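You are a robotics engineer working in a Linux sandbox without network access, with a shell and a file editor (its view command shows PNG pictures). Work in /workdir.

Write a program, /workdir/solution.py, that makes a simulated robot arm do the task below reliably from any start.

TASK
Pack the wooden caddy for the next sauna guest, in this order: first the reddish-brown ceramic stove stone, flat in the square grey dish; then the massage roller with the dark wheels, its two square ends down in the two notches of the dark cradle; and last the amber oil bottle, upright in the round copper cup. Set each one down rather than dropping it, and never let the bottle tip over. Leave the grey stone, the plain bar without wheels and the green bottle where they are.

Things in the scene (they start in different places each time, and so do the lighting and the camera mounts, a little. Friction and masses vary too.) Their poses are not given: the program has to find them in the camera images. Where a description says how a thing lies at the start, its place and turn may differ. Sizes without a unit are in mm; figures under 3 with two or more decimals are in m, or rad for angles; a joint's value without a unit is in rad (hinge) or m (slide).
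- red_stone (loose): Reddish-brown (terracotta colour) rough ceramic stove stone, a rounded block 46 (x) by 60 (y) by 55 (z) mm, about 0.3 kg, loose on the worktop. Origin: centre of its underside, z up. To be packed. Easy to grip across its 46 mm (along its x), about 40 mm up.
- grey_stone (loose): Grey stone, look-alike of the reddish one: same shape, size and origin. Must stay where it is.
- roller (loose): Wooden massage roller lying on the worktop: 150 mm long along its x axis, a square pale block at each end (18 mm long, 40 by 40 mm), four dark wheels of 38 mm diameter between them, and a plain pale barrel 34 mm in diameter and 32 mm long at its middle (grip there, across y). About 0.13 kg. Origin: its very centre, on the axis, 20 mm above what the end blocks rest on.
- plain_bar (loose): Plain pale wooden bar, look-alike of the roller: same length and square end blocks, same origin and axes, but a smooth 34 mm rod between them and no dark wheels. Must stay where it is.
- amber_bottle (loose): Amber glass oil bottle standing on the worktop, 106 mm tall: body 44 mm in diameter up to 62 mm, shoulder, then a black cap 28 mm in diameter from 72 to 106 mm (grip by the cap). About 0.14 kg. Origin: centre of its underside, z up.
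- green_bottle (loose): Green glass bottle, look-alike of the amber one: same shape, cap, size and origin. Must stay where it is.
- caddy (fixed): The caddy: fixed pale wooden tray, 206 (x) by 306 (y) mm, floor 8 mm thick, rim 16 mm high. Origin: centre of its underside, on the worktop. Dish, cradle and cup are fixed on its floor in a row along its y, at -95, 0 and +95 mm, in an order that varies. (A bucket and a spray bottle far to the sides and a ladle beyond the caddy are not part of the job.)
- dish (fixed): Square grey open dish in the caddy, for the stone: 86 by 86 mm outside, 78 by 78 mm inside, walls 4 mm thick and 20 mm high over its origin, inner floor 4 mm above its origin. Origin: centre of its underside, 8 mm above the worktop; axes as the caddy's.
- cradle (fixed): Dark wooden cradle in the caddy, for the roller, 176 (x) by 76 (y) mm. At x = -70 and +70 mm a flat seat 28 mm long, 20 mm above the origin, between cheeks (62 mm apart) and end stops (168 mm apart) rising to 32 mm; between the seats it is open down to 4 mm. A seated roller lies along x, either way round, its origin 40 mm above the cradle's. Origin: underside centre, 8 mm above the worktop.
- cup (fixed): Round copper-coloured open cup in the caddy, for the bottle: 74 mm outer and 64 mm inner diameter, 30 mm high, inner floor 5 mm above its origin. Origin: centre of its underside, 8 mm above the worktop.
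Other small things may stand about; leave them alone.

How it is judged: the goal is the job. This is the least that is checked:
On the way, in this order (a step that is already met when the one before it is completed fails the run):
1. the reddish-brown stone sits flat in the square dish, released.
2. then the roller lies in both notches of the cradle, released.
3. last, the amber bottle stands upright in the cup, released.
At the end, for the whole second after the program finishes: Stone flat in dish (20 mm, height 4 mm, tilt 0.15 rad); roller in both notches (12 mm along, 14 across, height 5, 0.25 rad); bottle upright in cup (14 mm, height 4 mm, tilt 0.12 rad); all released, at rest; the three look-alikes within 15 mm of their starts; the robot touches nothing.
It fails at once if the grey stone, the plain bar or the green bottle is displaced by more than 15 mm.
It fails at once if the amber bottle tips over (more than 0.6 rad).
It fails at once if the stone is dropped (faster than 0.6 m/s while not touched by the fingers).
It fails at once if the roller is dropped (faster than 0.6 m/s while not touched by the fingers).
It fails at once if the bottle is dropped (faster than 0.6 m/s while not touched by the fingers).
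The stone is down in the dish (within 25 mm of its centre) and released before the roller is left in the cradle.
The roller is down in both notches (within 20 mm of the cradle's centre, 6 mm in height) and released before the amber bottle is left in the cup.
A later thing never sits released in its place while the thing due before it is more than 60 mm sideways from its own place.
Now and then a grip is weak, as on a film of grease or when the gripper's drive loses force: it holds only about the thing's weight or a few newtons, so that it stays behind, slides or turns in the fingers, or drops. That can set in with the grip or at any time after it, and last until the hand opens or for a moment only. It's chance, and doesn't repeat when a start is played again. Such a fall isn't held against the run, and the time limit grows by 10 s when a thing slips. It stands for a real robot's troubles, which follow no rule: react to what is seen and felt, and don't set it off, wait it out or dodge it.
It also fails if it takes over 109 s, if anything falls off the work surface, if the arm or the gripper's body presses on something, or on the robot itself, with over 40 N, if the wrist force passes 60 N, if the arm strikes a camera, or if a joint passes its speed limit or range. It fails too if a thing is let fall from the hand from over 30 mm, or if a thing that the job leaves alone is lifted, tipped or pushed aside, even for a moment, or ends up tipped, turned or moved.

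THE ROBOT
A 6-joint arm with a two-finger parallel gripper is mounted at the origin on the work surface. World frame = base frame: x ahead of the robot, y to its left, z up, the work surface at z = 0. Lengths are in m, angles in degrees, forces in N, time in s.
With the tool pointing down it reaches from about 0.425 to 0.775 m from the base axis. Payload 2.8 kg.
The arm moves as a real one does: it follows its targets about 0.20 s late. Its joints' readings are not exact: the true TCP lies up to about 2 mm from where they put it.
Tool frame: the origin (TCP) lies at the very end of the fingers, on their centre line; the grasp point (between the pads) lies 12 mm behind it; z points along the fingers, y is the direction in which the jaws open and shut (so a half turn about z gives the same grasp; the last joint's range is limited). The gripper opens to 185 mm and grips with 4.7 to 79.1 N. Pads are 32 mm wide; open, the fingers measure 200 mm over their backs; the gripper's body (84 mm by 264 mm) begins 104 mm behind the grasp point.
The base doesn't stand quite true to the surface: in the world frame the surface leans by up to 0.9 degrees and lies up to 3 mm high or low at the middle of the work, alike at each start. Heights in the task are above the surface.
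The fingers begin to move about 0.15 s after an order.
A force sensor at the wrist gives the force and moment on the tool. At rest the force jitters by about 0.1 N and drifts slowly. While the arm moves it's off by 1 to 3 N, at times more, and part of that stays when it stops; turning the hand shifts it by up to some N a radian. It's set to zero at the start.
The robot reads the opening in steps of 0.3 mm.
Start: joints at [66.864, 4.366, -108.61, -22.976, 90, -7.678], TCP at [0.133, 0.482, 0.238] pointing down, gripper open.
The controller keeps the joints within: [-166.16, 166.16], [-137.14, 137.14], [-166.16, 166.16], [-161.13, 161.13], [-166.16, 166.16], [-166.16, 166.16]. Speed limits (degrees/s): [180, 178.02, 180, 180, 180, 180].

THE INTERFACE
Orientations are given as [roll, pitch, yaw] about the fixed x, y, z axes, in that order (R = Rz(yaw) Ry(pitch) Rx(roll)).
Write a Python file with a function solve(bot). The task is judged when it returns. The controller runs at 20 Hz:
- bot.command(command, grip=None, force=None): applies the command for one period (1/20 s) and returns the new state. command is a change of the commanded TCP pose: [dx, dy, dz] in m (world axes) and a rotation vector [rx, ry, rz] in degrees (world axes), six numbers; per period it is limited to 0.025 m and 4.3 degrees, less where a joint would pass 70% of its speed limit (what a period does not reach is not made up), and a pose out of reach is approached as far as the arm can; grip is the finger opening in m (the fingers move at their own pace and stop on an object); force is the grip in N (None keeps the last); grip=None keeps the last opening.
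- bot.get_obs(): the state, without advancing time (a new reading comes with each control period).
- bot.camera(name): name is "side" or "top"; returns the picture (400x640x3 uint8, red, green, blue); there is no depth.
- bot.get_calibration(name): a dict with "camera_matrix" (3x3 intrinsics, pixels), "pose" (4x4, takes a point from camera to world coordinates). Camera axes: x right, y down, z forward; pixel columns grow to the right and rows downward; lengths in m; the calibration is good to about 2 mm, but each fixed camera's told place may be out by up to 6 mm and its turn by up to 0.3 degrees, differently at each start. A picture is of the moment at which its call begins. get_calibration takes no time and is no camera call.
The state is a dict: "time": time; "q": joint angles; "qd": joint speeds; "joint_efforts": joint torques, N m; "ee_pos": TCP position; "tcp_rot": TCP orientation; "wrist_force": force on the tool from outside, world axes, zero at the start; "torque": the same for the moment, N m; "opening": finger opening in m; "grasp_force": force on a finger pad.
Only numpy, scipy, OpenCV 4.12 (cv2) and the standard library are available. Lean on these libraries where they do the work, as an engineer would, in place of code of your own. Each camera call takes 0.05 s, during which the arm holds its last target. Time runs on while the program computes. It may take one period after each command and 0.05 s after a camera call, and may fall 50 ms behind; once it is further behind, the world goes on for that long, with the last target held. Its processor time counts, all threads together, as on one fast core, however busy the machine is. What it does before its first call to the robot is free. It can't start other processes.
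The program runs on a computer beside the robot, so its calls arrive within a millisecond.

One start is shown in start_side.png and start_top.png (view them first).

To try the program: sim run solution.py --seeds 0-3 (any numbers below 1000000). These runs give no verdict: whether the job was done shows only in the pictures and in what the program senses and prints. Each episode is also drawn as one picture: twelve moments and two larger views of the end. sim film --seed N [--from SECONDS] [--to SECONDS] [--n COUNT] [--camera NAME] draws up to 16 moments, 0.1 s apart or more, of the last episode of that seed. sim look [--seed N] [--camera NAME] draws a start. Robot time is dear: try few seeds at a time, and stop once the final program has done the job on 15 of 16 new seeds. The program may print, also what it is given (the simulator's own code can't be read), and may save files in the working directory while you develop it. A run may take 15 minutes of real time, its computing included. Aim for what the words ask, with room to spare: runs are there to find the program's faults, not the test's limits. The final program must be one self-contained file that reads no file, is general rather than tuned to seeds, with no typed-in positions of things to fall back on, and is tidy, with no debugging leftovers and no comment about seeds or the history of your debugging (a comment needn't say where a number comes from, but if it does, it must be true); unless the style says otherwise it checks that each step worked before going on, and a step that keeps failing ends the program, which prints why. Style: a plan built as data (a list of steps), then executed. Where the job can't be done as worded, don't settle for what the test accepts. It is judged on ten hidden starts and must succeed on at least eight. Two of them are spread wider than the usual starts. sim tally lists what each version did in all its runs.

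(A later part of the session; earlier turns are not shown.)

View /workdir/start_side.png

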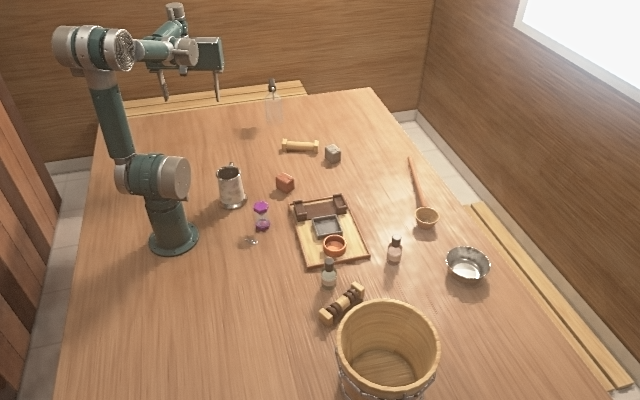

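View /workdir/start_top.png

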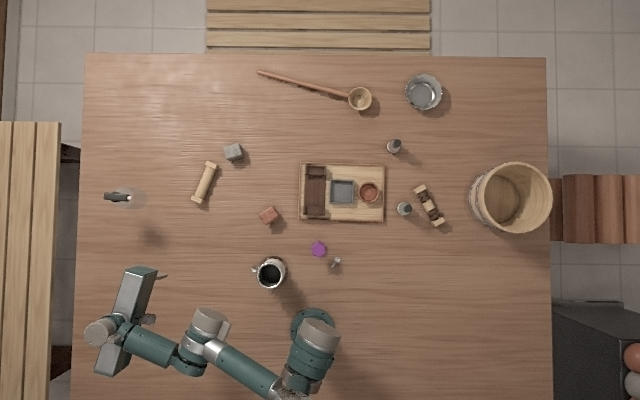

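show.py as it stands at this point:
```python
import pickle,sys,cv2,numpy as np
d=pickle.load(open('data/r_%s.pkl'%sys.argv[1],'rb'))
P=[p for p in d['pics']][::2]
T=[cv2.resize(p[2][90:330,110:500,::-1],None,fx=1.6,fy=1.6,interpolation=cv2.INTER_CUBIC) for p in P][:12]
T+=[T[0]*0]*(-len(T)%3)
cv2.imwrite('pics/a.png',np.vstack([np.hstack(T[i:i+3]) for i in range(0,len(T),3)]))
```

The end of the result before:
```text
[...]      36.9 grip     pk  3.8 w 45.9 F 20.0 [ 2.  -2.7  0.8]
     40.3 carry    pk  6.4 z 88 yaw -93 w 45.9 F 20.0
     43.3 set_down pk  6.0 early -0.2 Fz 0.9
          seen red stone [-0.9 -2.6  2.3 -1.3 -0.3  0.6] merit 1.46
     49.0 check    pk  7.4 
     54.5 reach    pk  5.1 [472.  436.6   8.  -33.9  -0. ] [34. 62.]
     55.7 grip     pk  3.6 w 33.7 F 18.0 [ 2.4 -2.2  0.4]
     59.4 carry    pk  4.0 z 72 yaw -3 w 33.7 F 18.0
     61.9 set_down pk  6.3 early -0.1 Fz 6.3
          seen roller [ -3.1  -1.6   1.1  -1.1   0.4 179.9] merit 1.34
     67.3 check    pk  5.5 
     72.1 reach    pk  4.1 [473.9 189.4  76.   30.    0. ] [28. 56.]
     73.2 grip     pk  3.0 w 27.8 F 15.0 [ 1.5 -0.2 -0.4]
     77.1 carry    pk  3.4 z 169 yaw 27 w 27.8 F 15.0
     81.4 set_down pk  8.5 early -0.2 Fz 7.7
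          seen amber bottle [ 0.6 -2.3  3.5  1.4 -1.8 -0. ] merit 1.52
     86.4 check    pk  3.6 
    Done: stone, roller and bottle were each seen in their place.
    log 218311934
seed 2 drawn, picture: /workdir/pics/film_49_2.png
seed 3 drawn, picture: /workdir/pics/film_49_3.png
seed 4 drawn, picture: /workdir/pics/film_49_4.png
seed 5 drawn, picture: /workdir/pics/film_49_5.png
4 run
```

```bash
cd /workdir; python3 show.py 293544781; python3 - <<'E'
import pickle,numpy as np,itertools
np.set_printoptions(precision=1,suppress=True,linewidth=250)
L=pickle.load(open('data/r_218311934.pkl','rb'))['log']
for k,g in itertools.groupby(L,lambda x:x[0]):
    l=[o for s,o in g]
    if k[1]=='red stone' and k[0] in('grip','carry'):
        l=l[-12:] if k[0]=='grip' else l[:24]
        print(k)
        for f in (lambda o:o['ee_pos'][2]*1e3,lambda o:o['opening']*1e3,lambda o:o['grasp_force'],lambda o:o['wrist_force'][2]): print('  ',np.array([f(o) for o in l]))
L=pickle.load(open('data/r_293544781.pkl','rb'))['log']
for k,g in itertools.groupby(L,lambda x:x[0]):
    l=[o for s,o in g]
    if k[1]=='roller' and k[0] in('grip','carry','set_down'):
        print(k);l=l[::3]
        for f in (lambda o:o['ee_pos'][2]*1e3,lambda o:o['opening']*1e3,lambda o:o['tcp_rot'][2]): print('  ',np.array([f(o) for o in l]))
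E
```

View /workdir/pics/a.png

```text
('grip', 'red stone')
   [23.9 23.8 23.8 23.9 23.9 23.9 23.9 23.9 23.9 23.9 23.9 23.9]
   [46.5 46.5 45.9 45.9 45.9 45.9 45.9 45.9 45.9 45.9 45.9 45.9]
   [19.7 19.7 18.3 17.6 17.6 17.5 17.5 17.5 17.5 17.5 17.5 17.5]
   [-0.   0.1 -0.6 -0.5 -0.4 -0.6 -0.6 -0.5 -0.6 -0.5 -0.4 -0.6]
('carry', 'red stone')
   [23.9 23.9 23.9 23.9 23.9 24.  24.8 27.  30.1 33.9 38.1 42.8 47.4 51.9 56.7 61.  64.9 68.1 70.1 71.  71.2 71.2 71.1 71.2]
   [45.9 45.9 45.9 45.9 45.9 45.9 45.9 45.9 45.9 45.9 45.9 45.9 45.9 45.6 32.1 13.7  5.   1.6  0.6  0.3  0.3  0.3  0.3  0.3]
   [17.5 17.5 17.5 17.5 17.5 17.5 17.5 17.5 17.5 17.5 17.5 17.5 17.5 17.5  0.   0.   0.   0.   0.   0.   0.   0.   0.   0. ]
   [-0.6 -0.4 -0.5 -0.5 -0.5 -1.6 -2.4 -1.9 -1.5 -1.8 -1.5 -1.1 -1.4 -1.2 -0.2 -0.2  0.7  0.9  0.7  0.3  0.2  0.1 -0.2 -0.4]
('grip', 'red stone')
   [23.7 23.8 23.7 23.7 23.7 23.7 23.7 23.7 23.7 23.7 23.7 23.7]
   [48.7 45.9 45.9 45.9 45.9 45.9 45.9 45.9 45.9 45.9 45.9 45.9]
   [ 0.4 20.1 20.  20.  20.  20.  12.2 11.5 11.4 11.4 11.4 11.4]
   [-0.3  1.2  1.1  1.2  1.3  0.2 -0.3 -0.3 -0.2 -0.4 -0.3 -0.4]
('carry', 'red stone')
   [23.7 23.7 23.7 23.8 23.7 23.8 24.6 26.8 30.  33.7 38.  42.6 47.2 51.7 56.4 60.7 64.7 67.8 69.8 70.8 71.  71.  70.9 71. ]
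   [45.9 45.9 45.9 45.9 45.9 45.9 45.9 45.9 45.9 45.9 45.9 45.9 45.9 45.9 33.7 15.3  5.3  1.9  0.6  0.3  0.3  0.3  0.3  0.3]
   [11.4 11.4 11.4 11.4 11.4 11.4 11.4 11.4 11.4 11.4 11.4 11.4 11.4 11.4  0.   0.   0.   0.   0.   0.   0.   0.   0.   0. ]
   [-0.4 -0.3 -0.3 -0.4 -0.4 -1.  -2.  -1.8 -1.3 -1.  -0.9 -0.7 -0.5 -0.7  1.  -0.2  0.1  0.1  0.6  0.3  0.2  0.1 -0.1 -0.3]
('grip', 'red stone')
   [23.7 23.7 23.7 23.7 23.7 23.7 23.7 23.7 23.7 23.7 23.7 23.7]
   [48.7 45.9 45.9 45.9 45.9 45.9 45.9 45.9 45.9 45.9 45.9 45.9]
   [ 0.5 20.1 20.  20.  20.  20.  20.  20.  20.  20.  20.  20. ]
   [-0.2  1.3  0.9  0.7  0.8  0.8  0.6  0.8  0.9  0.7  0.8  0.8]
('carry', 'red stone')
   [23.7 23.7 23.7 23.7 23.7 23.8 24.3 26.3 29.5 33.2 37.5 42.4 47.2 51.8 56.1 60.3 64.3 68.3 72.3 76.2 79.7 82.6 84.7 86. ]
   [45.9 45.9 45.9 45.9 45.9 45.9 45.9 45.9 45.9 45.9 45.9 45.9 45.9 45.9 45.9 45.9 45.9 45.9 45.9 45.9 45.9 45.9 45.9 45.9]
   [20. 20. 20. 20. 20. 20. 20. 20. 20. 20. 20. 20. 20. 20. 20. 20. 20. 20. 20. 20. 20. 20. 20. 20.]
   [ 0.8  0.8  0.9  0.8  0.4 -2.4 -4.6 -4.2 -3.9 -4.5 -4.1 -4.  -3.2 -3.5 -3.5 -3.5 -3.7 -3.6 -3.9 -3.7 -3.5 -2.7 -3.3 -3.5]
('grip', 'roller')
   [13.3 13.2 13.1 13.1 13.1 13.  13.  13. ]
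   [62.1 60.2 52.7 44.3 35.9 33.7 33.7 33.7]
   [-119.6 -119.6 -119.6 -119.6 -119.6 -119.6 -119.6 -119.6]
('carry', 'roller')
   [13.  13.  13.9 23.3 35.7 49.2 61.5 71.8 75.9 77.6 77.7 77.3 77.2 76.9 76.6 76.4 76.  75.7 75.4 75.  74.6 74.3 74.3 74.  73.7]
   [33.7 33.7 33.7 33.7 33.7 33.7 33.7 33.7 33.7 33.7 33.7 33.7 33.7 33.7 33.7 33.7 33.7 33.7 33.7 33.7 33.7 33.7 33.7 33.7 33.7]
   [-119.6 -119.6 -119.6 -119.6 -119.6 -119.6 -119.6 -119.6 -119.6 -119.1 -116.  -109.2 -100.   -89.8  -79.5  -69.1  -58.7  -48.3  -38.   -27.6  -17.9  -10.7   -7.1   -5.9   -5.5]
('set_down', 'roller')
   [73.7 74.3 72.5 67.4 63.1 59.3 55.5 51.7 48.  45.  42.9 41.5 40.4 39.3 38.2 37.7 37.8]
   [33.7 33.7 33.7 33.7 33.7 33.7 33.7 33.7 33.7 33.7 33.7 33.7 33.7 33.7 33.7 33.7 33.7]
   [-5.4 -5.  -4.9 -4.9 -4.9 -4.9 -4.9 -4.9 -4.9 -4.9 -4.9 -4.9 -4.9 -4.9 -4.8 -4.8 -4.8]
```

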